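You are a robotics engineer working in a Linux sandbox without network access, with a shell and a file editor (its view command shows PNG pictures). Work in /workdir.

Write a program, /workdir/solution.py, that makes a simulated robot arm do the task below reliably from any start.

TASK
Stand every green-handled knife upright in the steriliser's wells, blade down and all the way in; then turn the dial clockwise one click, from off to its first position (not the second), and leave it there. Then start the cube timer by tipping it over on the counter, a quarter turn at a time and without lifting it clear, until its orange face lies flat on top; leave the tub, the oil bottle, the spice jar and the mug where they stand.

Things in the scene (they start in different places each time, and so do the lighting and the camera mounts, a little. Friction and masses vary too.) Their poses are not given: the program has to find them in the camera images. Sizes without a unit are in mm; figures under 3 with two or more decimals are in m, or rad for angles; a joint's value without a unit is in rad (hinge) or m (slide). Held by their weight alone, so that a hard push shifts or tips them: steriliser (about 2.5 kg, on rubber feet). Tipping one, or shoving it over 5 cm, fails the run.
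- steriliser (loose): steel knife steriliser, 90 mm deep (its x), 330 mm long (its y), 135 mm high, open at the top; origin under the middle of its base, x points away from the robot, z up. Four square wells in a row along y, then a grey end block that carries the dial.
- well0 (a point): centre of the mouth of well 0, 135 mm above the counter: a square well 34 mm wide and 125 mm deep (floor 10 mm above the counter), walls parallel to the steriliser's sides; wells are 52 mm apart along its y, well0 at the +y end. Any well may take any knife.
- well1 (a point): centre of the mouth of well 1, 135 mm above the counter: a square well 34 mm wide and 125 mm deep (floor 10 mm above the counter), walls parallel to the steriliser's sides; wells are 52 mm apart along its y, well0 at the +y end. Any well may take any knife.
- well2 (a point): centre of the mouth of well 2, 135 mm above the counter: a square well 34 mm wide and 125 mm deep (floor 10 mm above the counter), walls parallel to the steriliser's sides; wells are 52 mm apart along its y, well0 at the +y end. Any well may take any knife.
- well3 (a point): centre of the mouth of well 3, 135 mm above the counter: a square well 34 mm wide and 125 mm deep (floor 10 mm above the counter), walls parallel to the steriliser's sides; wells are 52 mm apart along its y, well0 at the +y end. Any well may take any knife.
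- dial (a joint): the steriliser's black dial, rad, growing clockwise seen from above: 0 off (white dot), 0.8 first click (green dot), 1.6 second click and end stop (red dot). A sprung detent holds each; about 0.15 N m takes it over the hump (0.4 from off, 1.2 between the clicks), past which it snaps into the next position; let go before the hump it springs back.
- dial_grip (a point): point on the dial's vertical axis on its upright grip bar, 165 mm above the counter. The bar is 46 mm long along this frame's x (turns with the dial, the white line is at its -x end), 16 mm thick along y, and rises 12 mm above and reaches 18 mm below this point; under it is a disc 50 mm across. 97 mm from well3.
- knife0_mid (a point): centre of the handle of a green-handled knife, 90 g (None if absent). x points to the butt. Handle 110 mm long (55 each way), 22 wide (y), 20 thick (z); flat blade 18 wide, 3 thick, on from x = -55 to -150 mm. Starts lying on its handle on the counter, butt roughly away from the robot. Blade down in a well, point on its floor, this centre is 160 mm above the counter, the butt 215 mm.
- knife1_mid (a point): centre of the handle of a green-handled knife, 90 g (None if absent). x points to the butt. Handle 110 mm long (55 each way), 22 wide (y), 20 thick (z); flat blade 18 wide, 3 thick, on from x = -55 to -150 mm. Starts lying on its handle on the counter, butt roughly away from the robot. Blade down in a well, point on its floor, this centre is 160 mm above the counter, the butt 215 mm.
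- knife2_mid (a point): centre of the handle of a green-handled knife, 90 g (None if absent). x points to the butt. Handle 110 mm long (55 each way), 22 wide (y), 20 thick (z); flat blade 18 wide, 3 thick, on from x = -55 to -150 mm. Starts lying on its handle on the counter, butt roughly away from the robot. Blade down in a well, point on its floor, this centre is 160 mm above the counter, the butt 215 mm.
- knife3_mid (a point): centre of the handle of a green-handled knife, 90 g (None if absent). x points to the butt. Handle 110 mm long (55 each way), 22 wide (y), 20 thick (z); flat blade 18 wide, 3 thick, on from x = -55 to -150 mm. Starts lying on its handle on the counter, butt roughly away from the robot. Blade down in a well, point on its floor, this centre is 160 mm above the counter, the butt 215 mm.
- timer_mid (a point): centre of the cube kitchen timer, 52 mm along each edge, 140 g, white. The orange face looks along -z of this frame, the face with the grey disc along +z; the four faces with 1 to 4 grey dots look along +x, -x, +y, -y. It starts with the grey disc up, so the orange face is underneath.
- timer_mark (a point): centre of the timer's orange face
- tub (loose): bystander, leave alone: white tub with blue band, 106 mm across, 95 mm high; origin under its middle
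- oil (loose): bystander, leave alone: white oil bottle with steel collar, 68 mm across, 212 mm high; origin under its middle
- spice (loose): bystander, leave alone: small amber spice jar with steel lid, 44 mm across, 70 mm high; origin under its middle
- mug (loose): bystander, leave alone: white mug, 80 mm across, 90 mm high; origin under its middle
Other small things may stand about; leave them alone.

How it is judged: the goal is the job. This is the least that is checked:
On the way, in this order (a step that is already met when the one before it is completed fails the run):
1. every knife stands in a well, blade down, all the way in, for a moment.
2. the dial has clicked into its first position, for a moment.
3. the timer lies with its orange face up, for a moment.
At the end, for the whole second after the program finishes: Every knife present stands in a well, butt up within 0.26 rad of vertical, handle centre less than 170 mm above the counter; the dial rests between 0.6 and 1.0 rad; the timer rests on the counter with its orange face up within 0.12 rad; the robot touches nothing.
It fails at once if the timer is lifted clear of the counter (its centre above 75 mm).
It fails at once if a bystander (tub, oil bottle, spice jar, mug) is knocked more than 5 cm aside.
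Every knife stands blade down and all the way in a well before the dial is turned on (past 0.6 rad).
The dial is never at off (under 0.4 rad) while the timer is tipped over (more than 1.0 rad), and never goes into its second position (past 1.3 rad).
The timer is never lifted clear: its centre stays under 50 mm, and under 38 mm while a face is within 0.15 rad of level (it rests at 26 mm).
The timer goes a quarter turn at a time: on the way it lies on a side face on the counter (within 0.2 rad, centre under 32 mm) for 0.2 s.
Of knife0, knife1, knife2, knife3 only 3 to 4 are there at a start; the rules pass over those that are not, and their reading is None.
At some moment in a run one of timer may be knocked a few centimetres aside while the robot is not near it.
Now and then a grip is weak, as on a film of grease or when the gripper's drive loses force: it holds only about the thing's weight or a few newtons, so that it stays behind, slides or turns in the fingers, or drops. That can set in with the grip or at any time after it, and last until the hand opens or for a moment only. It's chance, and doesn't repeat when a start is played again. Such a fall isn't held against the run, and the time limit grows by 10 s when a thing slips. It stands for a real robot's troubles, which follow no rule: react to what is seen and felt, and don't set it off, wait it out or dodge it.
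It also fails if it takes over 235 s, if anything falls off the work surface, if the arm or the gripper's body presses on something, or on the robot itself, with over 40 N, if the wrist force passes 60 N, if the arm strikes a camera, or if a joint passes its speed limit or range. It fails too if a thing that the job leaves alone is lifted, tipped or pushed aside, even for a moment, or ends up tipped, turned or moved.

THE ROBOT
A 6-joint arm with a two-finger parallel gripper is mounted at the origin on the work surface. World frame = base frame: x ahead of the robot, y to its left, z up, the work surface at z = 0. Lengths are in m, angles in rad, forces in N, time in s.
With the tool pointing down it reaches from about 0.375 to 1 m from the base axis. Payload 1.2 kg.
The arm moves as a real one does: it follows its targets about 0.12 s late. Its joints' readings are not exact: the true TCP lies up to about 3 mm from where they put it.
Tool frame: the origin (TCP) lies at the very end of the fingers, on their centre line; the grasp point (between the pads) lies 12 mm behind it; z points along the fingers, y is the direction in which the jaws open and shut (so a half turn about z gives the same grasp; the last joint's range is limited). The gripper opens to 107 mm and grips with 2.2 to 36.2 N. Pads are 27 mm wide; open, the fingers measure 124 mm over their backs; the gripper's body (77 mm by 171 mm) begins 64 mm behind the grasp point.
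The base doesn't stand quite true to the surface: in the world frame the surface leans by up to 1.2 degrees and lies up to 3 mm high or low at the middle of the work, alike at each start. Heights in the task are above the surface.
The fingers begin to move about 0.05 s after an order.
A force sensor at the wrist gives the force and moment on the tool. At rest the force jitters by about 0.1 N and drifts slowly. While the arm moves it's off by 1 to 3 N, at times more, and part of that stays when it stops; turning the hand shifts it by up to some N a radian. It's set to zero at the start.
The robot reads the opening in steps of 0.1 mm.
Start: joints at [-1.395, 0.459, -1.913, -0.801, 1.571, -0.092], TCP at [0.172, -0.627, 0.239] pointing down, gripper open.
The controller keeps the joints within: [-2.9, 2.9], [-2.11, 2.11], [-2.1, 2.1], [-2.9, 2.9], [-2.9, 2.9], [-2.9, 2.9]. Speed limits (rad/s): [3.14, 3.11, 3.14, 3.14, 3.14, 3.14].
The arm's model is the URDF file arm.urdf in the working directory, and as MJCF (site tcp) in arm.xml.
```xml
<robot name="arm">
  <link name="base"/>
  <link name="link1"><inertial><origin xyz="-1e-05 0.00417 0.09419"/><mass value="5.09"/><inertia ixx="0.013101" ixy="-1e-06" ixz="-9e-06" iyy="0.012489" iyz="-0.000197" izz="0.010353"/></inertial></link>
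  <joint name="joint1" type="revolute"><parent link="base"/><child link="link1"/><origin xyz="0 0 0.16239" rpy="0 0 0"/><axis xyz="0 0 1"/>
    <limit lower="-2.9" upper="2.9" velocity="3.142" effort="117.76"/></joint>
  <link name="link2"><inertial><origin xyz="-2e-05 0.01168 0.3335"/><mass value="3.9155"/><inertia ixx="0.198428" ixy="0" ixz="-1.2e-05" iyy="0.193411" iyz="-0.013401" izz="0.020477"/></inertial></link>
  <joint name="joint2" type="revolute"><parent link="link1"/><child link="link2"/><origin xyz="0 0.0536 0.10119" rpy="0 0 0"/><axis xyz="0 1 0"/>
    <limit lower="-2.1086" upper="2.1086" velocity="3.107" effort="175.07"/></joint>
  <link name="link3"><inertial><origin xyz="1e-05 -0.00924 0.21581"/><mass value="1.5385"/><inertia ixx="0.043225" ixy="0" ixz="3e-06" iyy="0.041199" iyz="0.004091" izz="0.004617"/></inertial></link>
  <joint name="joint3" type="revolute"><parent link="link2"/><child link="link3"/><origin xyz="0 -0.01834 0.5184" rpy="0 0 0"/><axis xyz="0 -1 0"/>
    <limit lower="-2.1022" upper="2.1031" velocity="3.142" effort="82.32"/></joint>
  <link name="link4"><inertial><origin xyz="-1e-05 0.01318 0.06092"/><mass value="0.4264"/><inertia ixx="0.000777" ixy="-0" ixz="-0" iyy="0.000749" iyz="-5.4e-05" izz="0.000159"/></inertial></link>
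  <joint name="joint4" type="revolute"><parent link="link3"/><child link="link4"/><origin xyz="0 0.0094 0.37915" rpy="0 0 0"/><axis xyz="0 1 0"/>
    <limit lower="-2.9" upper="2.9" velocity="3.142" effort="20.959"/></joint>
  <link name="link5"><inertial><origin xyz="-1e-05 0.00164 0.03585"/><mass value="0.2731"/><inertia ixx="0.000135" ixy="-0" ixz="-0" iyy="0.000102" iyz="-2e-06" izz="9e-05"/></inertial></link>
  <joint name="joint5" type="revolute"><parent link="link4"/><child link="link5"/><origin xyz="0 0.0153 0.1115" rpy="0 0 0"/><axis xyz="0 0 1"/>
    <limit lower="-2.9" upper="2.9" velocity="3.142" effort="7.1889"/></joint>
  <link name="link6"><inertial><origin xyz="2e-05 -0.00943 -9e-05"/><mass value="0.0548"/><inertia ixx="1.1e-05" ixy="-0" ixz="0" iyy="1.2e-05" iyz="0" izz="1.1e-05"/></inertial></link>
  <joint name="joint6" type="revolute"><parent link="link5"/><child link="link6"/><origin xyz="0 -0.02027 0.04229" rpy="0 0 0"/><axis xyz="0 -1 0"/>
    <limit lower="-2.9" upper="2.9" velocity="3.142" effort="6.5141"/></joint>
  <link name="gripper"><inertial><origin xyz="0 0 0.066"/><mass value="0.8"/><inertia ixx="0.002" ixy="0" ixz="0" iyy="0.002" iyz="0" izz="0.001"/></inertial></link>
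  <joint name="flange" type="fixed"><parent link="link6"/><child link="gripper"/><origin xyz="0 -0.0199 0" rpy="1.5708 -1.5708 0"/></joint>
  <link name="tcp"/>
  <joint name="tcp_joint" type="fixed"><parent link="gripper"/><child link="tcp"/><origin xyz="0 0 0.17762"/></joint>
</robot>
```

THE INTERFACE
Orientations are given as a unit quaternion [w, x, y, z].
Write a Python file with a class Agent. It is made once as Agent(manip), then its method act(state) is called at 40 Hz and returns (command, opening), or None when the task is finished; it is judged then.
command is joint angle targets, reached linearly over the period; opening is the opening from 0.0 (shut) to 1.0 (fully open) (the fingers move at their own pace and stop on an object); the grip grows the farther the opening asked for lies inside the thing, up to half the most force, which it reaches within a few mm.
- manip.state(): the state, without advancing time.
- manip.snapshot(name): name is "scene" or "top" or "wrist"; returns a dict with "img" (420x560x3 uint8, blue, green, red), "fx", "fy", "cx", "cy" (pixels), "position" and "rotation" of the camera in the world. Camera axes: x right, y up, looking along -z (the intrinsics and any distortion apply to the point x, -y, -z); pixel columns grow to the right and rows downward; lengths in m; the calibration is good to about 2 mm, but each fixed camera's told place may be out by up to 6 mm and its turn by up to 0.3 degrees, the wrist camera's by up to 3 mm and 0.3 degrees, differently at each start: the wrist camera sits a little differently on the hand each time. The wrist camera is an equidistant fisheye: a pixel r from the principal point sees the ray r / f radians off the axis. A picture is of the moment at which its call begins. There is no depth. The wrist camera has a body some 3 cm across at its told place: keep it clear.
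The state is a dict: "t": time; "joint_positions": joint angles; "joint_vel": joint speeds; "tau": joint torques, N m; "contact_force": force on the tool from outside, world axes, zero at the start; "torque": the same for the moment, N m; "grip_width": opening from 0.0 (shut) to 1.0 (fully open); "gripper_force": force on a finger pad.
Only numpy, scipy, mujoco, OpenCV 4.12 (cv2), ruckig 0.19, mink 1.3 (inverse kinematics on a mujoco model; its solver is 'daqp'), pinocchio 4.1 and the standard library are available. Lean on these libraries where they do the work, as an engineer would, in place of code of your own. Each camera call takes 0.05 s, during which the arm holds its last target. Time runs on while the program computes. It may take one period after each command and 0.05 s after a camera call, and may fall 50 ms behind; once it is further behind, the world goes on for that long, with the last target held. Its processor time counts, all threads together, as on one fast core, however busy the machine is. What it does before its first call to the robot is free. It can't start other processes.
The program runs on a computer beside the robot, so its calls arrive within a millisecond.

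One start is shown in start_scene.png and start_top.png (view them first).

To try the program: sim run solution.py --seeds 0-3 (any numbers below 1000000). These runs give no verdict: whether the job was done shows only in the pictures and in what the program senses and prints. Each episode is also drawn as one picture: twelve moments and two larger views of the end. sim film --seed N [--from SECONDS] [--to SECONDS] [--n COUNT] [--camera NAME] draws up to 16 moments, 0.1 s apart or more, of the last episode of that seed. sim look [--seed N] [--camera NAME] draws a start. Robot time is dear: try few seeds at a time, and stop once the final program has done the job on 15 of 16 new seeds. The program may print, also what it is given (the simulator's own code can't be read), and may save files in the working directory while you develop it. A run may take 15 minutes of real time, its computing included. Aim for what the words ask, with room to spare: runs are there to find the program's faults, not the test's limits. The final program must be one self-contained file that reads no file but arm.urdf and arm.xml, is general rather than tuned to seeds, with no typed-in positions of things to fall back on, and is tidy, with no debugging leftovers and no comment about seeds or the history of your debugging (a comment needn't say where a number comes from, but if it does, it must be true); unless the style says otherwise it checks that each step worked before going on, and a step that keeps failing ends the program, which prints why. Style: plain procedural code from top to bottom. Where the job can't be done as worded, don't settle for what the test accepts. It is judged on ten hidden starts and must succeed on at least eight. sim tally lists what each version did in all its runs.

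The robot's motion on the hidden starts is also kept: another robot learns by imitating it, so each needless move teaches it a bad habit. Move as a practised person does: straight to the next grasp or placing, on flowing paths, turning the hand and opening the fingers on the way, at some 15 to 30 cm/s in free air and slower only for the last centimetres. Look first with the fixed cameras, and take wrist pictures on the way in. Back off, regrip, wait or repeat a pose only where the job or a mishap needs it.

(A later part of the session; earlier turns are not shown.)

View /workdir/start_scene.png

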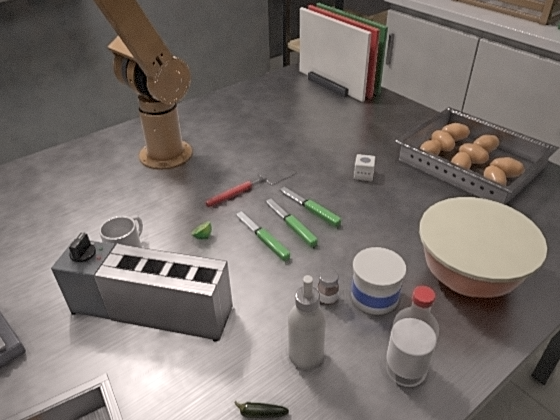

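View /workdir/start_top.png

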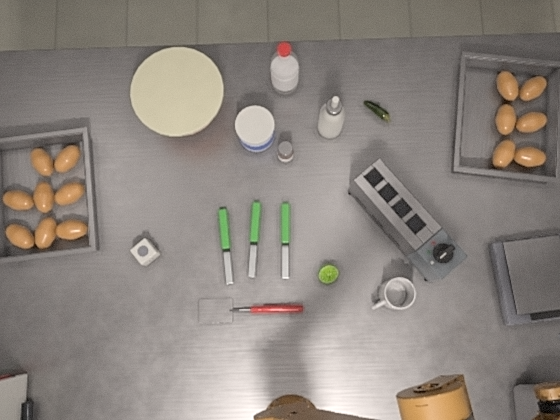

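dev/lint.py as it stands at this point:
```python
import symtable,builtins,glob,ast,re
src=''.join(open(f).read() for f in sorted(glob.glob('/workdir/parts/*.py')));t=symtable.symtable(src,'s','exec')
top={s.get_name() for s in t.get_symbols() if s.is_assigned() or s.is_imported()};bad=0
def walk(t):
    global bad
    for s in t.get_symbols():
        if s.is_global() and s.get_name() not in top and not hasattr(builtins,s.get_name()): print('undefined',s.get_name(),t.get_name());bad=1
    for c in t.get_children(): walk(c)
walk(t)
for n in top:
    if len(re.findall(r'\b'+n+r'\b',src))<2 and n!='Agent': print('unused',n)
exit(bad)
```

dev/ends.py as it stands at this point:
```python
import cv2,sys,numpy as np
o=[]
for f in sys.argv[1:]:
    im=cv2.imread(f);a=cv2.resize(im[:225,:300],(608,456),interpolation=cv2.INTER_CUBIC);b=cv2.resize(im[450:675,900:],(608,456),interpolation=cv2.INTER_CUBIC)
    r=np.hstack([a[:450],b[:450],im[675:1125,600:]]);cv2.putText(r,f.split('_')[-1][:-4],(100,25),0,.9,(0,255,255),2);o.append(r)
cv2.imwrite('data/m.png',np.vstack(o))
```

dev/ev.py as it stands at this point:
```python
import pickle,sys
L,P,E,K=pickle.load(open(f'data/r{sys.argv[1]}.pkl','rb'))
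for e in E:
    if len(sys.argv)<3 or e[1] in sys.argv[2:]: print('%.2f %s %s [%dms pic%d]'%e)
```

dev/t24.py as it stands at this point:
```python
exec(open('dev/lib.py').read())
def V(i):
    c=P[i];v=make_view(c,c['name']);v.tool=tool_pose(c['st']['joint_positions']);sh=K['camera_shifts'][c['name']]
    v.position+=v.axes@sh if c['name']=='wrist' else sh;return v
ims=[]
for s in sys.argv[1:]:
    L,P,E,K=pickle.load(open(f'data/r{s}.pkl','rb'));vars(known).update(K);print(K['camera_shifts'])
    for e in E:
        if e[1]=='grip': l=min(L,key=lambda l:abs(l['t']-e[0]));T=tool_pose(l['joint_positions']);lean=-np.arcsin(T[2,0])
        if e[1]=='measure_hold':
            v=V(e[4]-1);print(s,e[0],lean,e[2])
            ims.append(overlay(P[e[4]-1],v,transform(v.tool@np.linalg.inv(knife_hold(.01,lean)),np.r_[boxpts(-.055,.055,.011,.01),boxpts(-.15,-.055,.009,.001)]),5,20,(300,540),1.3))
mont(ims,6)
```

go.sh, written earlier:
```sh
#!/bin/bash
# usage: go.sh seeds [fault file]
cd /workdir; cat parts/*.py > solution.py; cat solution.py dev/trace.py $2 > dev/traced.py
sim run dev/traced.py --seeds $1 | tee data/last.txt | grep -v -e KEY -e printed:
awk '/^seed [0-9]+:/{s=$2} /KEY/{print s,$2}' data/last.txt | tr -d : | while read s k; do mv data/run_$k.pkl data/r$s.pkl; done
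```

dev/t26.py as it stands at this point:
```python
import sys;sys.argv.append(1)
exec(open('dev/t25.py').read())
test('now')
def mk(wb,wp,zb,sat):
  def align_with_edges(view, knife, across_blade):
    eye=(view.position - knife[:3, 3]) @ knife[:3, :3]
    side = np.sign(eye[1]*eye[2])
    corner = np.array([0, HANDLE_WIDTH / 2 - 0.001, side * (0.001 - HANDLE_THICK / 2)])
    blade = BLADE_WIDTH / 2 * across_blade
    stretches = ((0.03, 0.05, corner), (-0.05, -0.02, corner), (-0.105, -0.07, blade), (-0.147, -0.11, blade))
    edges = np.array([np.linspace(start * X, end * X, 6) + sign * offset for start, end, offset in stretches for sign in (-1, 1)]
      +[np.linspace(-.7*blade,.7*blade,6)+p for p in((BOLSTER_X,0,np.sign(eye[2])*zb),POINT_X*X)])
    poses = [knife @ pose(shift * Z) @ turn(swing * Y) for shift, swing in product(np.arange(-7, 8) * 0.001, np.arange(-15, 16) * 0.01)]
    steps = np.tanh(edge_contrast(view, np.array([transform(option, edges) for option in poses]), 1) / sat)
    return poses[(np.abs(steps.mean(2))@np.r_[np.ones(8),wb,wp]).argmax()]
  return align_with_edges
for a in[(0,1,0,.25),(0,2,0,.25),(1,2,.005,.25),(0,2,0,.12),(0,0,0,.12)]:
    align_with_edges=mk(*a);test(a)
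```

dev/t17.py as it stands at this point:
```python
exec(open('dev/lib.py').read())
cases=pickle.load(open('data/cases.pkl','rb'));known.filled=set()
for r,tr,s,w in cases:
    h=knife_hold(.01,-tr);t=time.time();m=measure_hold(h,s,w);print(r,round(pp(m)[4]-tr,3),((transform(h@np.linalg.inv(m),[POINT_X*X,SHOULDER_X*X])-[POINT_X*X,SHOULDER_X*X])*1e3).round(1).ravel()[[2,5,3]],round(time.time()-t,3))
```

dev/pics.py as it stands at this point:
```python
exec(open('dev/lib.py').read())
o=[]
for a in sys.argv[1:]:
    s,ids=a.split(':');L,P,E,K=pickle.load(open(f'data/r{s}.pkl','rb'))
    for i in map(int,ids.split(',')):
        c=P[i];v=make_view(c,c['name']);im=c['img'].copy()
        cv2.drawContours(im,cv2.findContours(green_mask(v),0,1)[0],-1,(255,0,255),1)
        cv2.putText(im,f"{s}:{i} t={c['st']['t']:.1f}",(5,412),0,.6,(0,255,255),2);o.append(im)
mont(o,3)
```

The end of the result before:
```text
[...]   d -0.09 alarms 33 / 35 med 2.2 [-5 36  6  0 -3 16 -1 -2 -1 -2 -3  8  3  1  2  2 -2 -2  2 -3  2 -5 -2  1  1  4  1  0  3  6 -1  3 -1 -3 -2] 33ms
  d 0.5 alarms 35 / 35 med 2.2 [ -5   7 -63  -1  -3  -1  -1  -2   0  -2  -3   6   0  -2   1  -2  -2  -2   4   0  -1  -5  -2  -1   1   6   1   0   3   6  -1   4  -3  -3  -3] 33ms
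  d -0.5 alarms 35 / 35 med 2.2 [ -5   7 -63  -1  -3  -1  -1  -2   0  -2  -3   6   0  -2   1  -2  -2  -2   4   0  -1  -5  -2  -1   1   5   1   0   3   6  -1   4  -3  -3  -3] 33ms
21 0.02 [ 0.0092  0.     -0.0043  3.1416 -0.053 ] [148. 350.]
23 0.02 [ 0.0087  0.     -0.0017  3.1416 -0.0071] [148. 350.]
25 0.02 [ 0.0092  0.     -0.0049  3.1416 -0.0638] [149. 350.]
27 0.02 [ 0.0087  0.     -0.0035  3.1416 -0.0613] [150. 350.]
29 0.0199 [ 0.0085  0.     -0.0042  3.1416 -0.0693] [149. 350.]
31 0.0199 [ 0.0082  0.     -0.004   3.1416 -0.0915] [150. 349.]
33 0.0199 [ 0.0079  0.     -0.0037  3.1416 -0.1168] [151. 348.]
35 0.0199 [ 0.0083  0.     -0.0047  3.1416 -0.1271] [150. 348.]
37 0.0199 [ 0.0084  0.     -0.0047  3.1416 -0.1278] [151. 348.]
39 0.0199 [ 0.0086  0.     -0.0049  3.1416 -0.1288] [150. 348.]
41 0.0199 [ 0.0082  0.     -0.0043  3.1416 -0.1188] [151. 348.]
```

```bash
cd /workdir && python - <<'E'
import sys;sys.argv.append(1)
exec(open('dev/t25.py').read())
for r,lean,s,w,known.backdrop in C:
    h=knife_hold(.01,lean);e=h@np.linalg.inv(measure_hold(h,s,w))
    if not goes_in(e): print(r,(transform(e,[POINT_X*X,SHOULDER_X*X])-[POINT_X*X,SHOULDER_X*X]).ravel())
E
python dev/lint.py; cat parts/*.py > solution.py; awk 'length>120' solution.py; md5sum solution.py; sim run solution.py --seeds 300-303 | tee data/last.txt; python dev/ends.py $(grep -o '/workdir/pics.*png' data/last.txt)
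```

View /workdir/data/m.png

```text
9 [ 0.0037  0.      0.0026  0.0033  0.     -0.0065]
11 [ 0.0003  0.     -0.0023  0.0002  0.     -0.0062]
e685dc578e2afdf5af6ef34bbf1d9dfc  solution.py
seed 300: ran (43.69 s, 0.37 s of it while the program computed)
  peaks (forces smoothed over 0.04 s; joint_speed as a share of its limit): {'wrist_N': 6.58, 'joint_speed': 0.6}
  printed:
    done: 3 knives in the wells, dial at its first click, timer orange face up
seed 301: ran (106.27 s, 1.1 s of it while the program computed)
  peaks (forces smoothed over 0.04 s; joint_speed as a share of its limit): {'wrist_N': 2.18, 'joint_speed': 0.6}
  printed:
    the knife moved in the hand or met the rim; aiming again
    the knife moved in the hand or met the rim; aiming again
    the handle is not seen between the pads; looking again
    the knife moved in the hand or met the rim; aiming again
    the handle is not seen between the pads; looking again
    the knife moved in the hand or met the rim; aiming again
    the handle is not seen between the pads; looking again
    the knife moved in the hand or met the rim; aiming again
    the handle is not seen between the pads; looking again
    the knife moved in the hand or met the rim; aiming again
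    the handle is not seen between the pads; looking again
    the knife moved in the hand or met the rim; aiming again
    the handle is not seen between the pads; looking again
    the knife moved in the hand or met the rim; aiming again
    the handle is not seen between the pads; looking again
    the knife moved in the hand or met the rim; aiming again
    the handle is not seen between the pads; looking again
    the knife moved in the hand or met the rim; aiming again
    the handle is not seen between the pads; looking again
    the knife slipped out of the hand; looking again
    stopped: a knife could not be stood in a well in several tries
seed 302: ran (45.12 s, 0.37 s of it while the program computed)
  peaks (forces smoothed over 0.04 s; joint_speed as a share of its limit): {'wrist_N': 5.85, 'joint_speed': 0.6}
  printed:
    the knife moved in the hand or met the rim; aiming again
    done: 3 knives in the wells, dial at its first click, timer orange face up
seed 303: ran (52.01 s, 0.43 s of it while the program computed)
  peaks (forces smoothed over 0.04 s; joint_speed as a share of its limit): {'wrist_N': 6.14, 'joint_speed': 0.6}
  printed:
    done: 4 knives in the wells, dial at its first click, timer orange face up
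seed 300 drawn, picture: /workdir/pics/film_66_300.png
seed 301 drawn, picture: /workdir/pics/film_66_301.png
seed 302 drawn, picture: /workdir/pics/film_66_302.png
seed 303 drawn, picture: /workdir/pics/film_66_303.png
4 run
```

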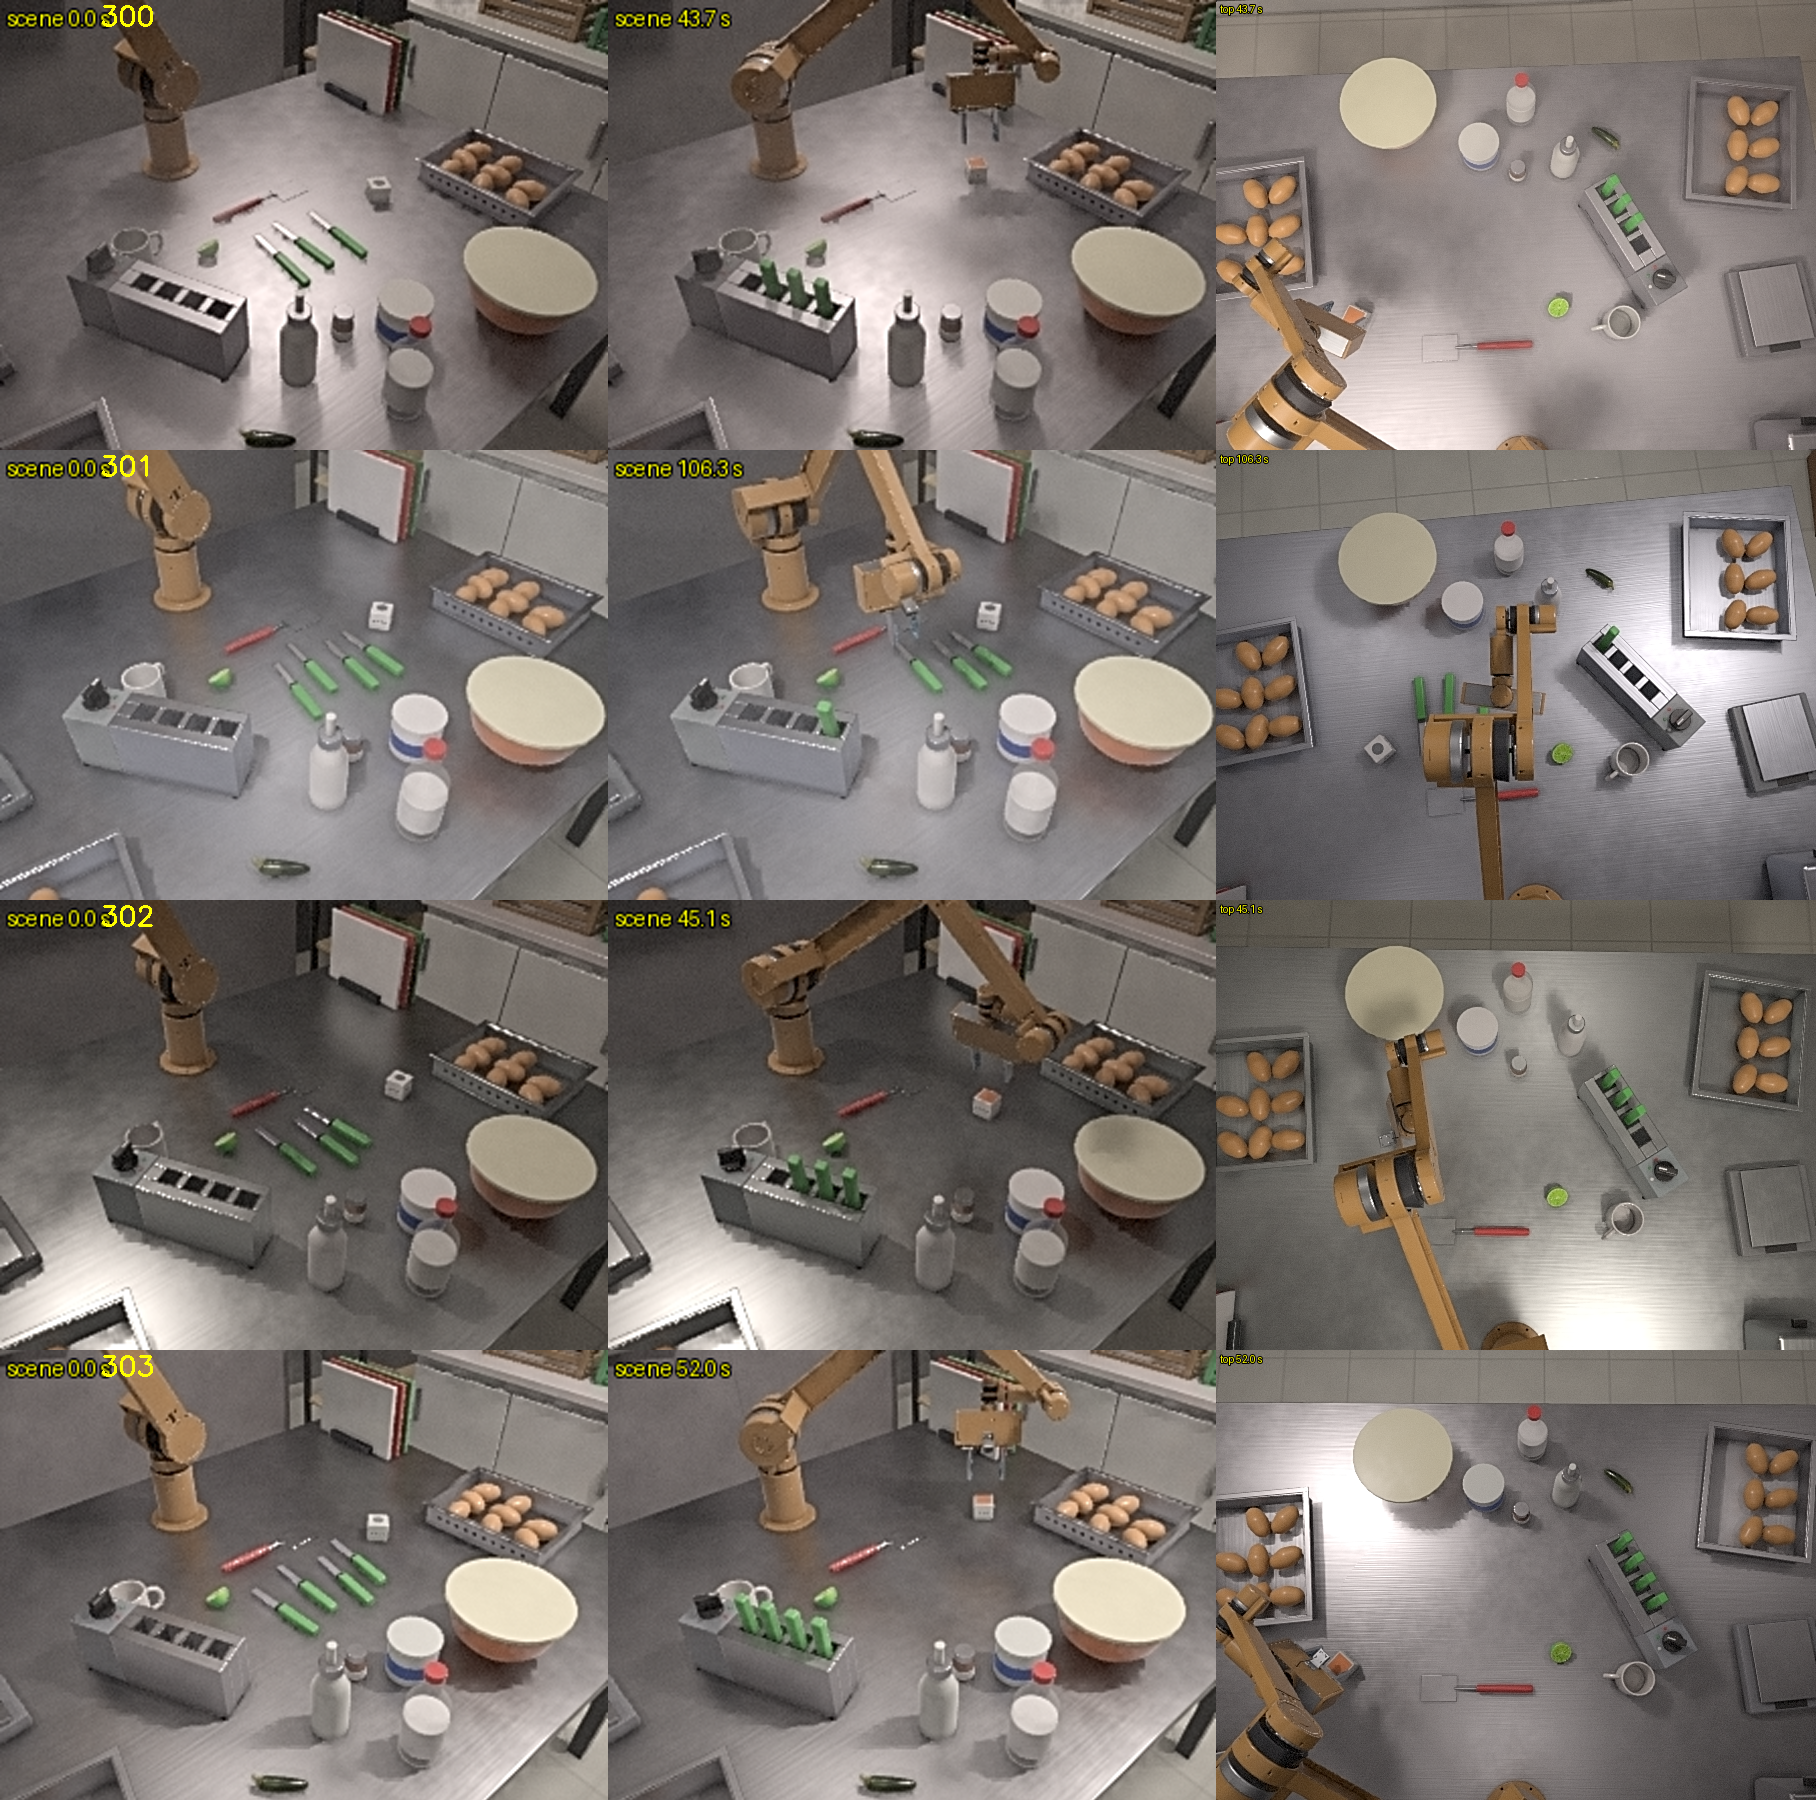

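```bash
cd /workdir && cat > dev/f_cut.py <<'E'
def _fault(st,r): return None if st['t']>19 else r
E
dev/go.sh 301 dev/f_cut.py; python dev/ev.py 301 measure_hold err handle_ends;python dev/t24.py 301; cp data/m.png data/m0.png;  python dev/pics.py 301:$(python -c "
import pickle;L,P,E,K=pickle.load(open('data/r301.pkl','rb'));print(','.join(map(str,range(5,min(len(P),20)))))")
```

View /workdir/data/m.png

View /workdir/data/m0.png

```text
seed 301: ran (20.41 s, 0.41 s of it while the program computed)
  peaks (forces smoothed over 0.04 s; joint_speed as a share of its limit): {'wrist_N': 2.18, 'joint_speed': 0.6}
    the knife moved in the hand or met the rim; aiming again
    the knife moved in the hand or met the rim; aiming again
seed 301 drawn, picture: /workdir/pics/film_67_301.png
1 run
6.21 handle_ends [153. 351.] [0ms pic5]
6.98 handle_ends [193. 350.] [0ms pic6]
7.98 measure_hold [-0.0027  0.      0.0079  3.1416  0.0092] [28ms pic8]
7.98 err 215.8/162.0/17.0 [0ms pic0]
9.36 measure_hold [ 0.0101  0.     -0.0034  3.1416  0.0495] [28ms pic10]
9.36 err 7.4/10.3/-14.2 [0ms pic0]
9.98 measure_hold [ 0.01    0.     -0.003   3.1416  0.0599] [27ms pic12]
9.98 err -2.2/-0.9/-0.4 [0ms pic0]
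15.68 handle_ends [156. 361.] [0ms pic15]
16.68 handle_ends [266. 361.] [0ms pic16]
{'top': array([-0.0015,  0.0026,  0.0004]), 'scene': array([-0.0054, -0.0068,  0.0004]), 'wrist': array([ 0.0008, -0.0005, -0.0016])}
301 7.9833 -0.009739715077858422 [-0.0027  0.      0.0079  3.1416  0.0092]
301 9.3583 -0.009739715077858422 [ 0.0101  0.     -0.0034  3.1416  0.0495]
301 9.9833 -0.009739715077858422 [ 0.01    0.     -0.003   3.1416  0.0599]
```

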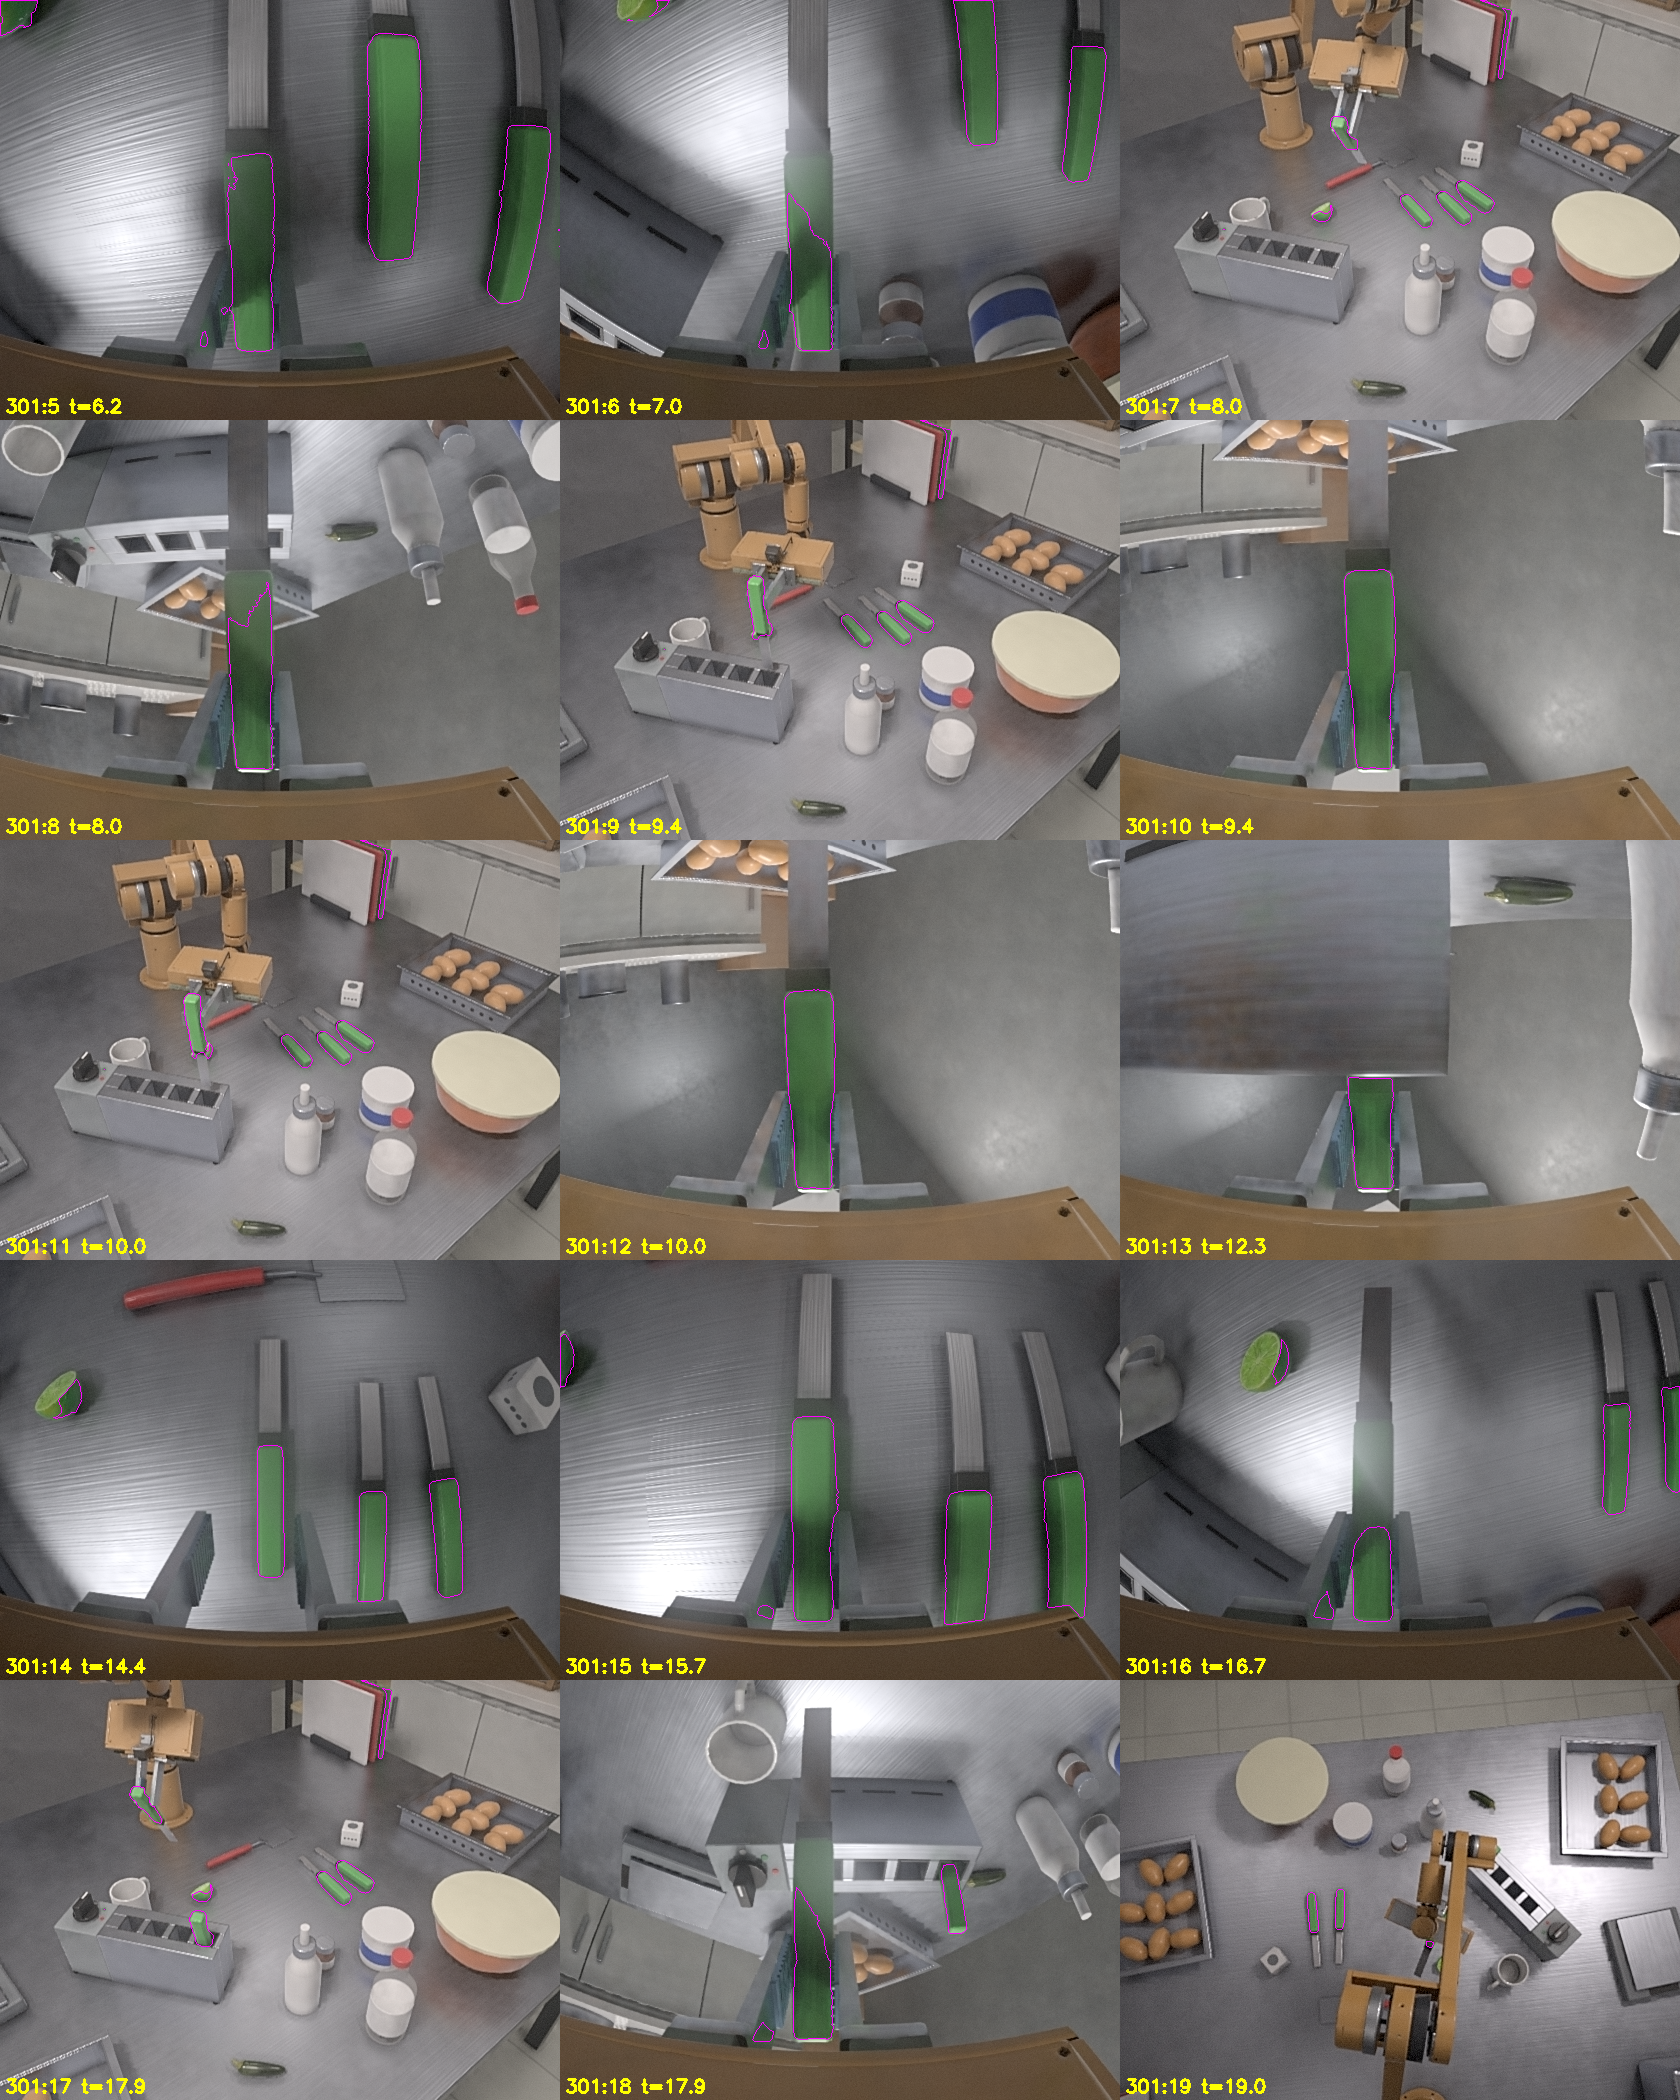

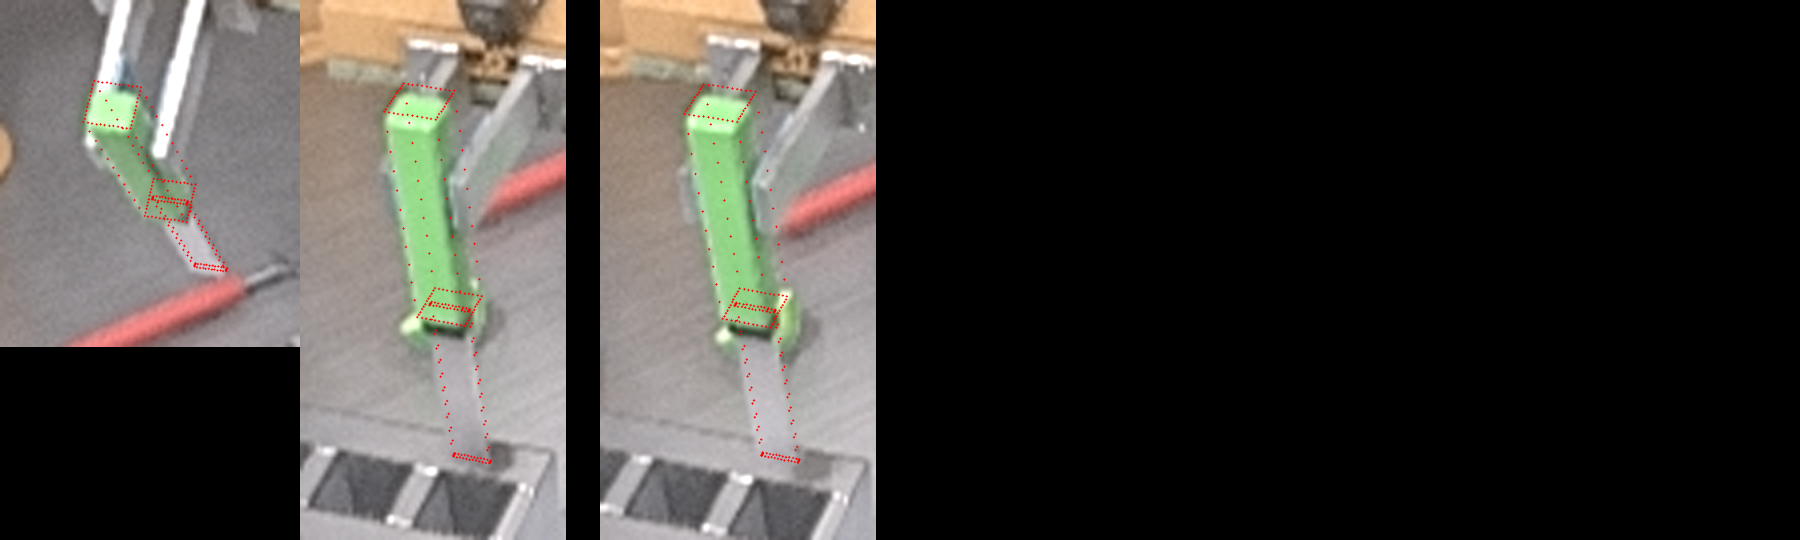

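```bash
cd /workdir && cat > dev/t27.py <<'E'
exec(open('dev/lib.py').read())
o=[]
for s,ids in(('301',(5,6,8,16,18)),('10',(4,6)),('202',(6,)),('15',(4,))):
    L,P,E,K=pickle.load(open(f'data/r{s}.pkl','rb'))
    for i in ids:
        v=make_view(P[i],'wrist');b,g,r=cv2.split(cv2.GaussianBlur(v.colour,(0,0),1));e=g-(r+b)/2
        o.append(cv2.applyColorMap(np.uint8(np.clip(e*10+40,0,255)),cv2.COLORMAP_TURBO))
        if s=='301':print(i,[tuple(map(int,v.colour[y,252])) for y in range(160,280,20)])
mont(o,3)
E
python dev/t27.py
```

View /workdir/data/m.png

```text
5 [(66, 90, 69), (55, 78, 58), (54, 77, 57), (50, 70, 51), (44, 66, 46), (39, 63, 41)]
6 [(125, 137, 124), (112, 130, 113), (101, 123, 103), (84, 103, 85), (57, 76, 59), (46, 67, 47)]
8 [(91, 110, 92), (83, 106, 88), (74, 100, 81), (69, 97, 76), (50, 75, 54), (45, 72, 49)]
16 [(131, 134, 129), (141, 150, 140), (143, 152, 142), (135, 142, 134), (98, 106, 96), (68, 81, 69)]
18 [(105, 116, 105), (109, 126, 109), (106, 123, 106), (97, 116, 98), (67, 88, 69), (48, 70, 51)]
```

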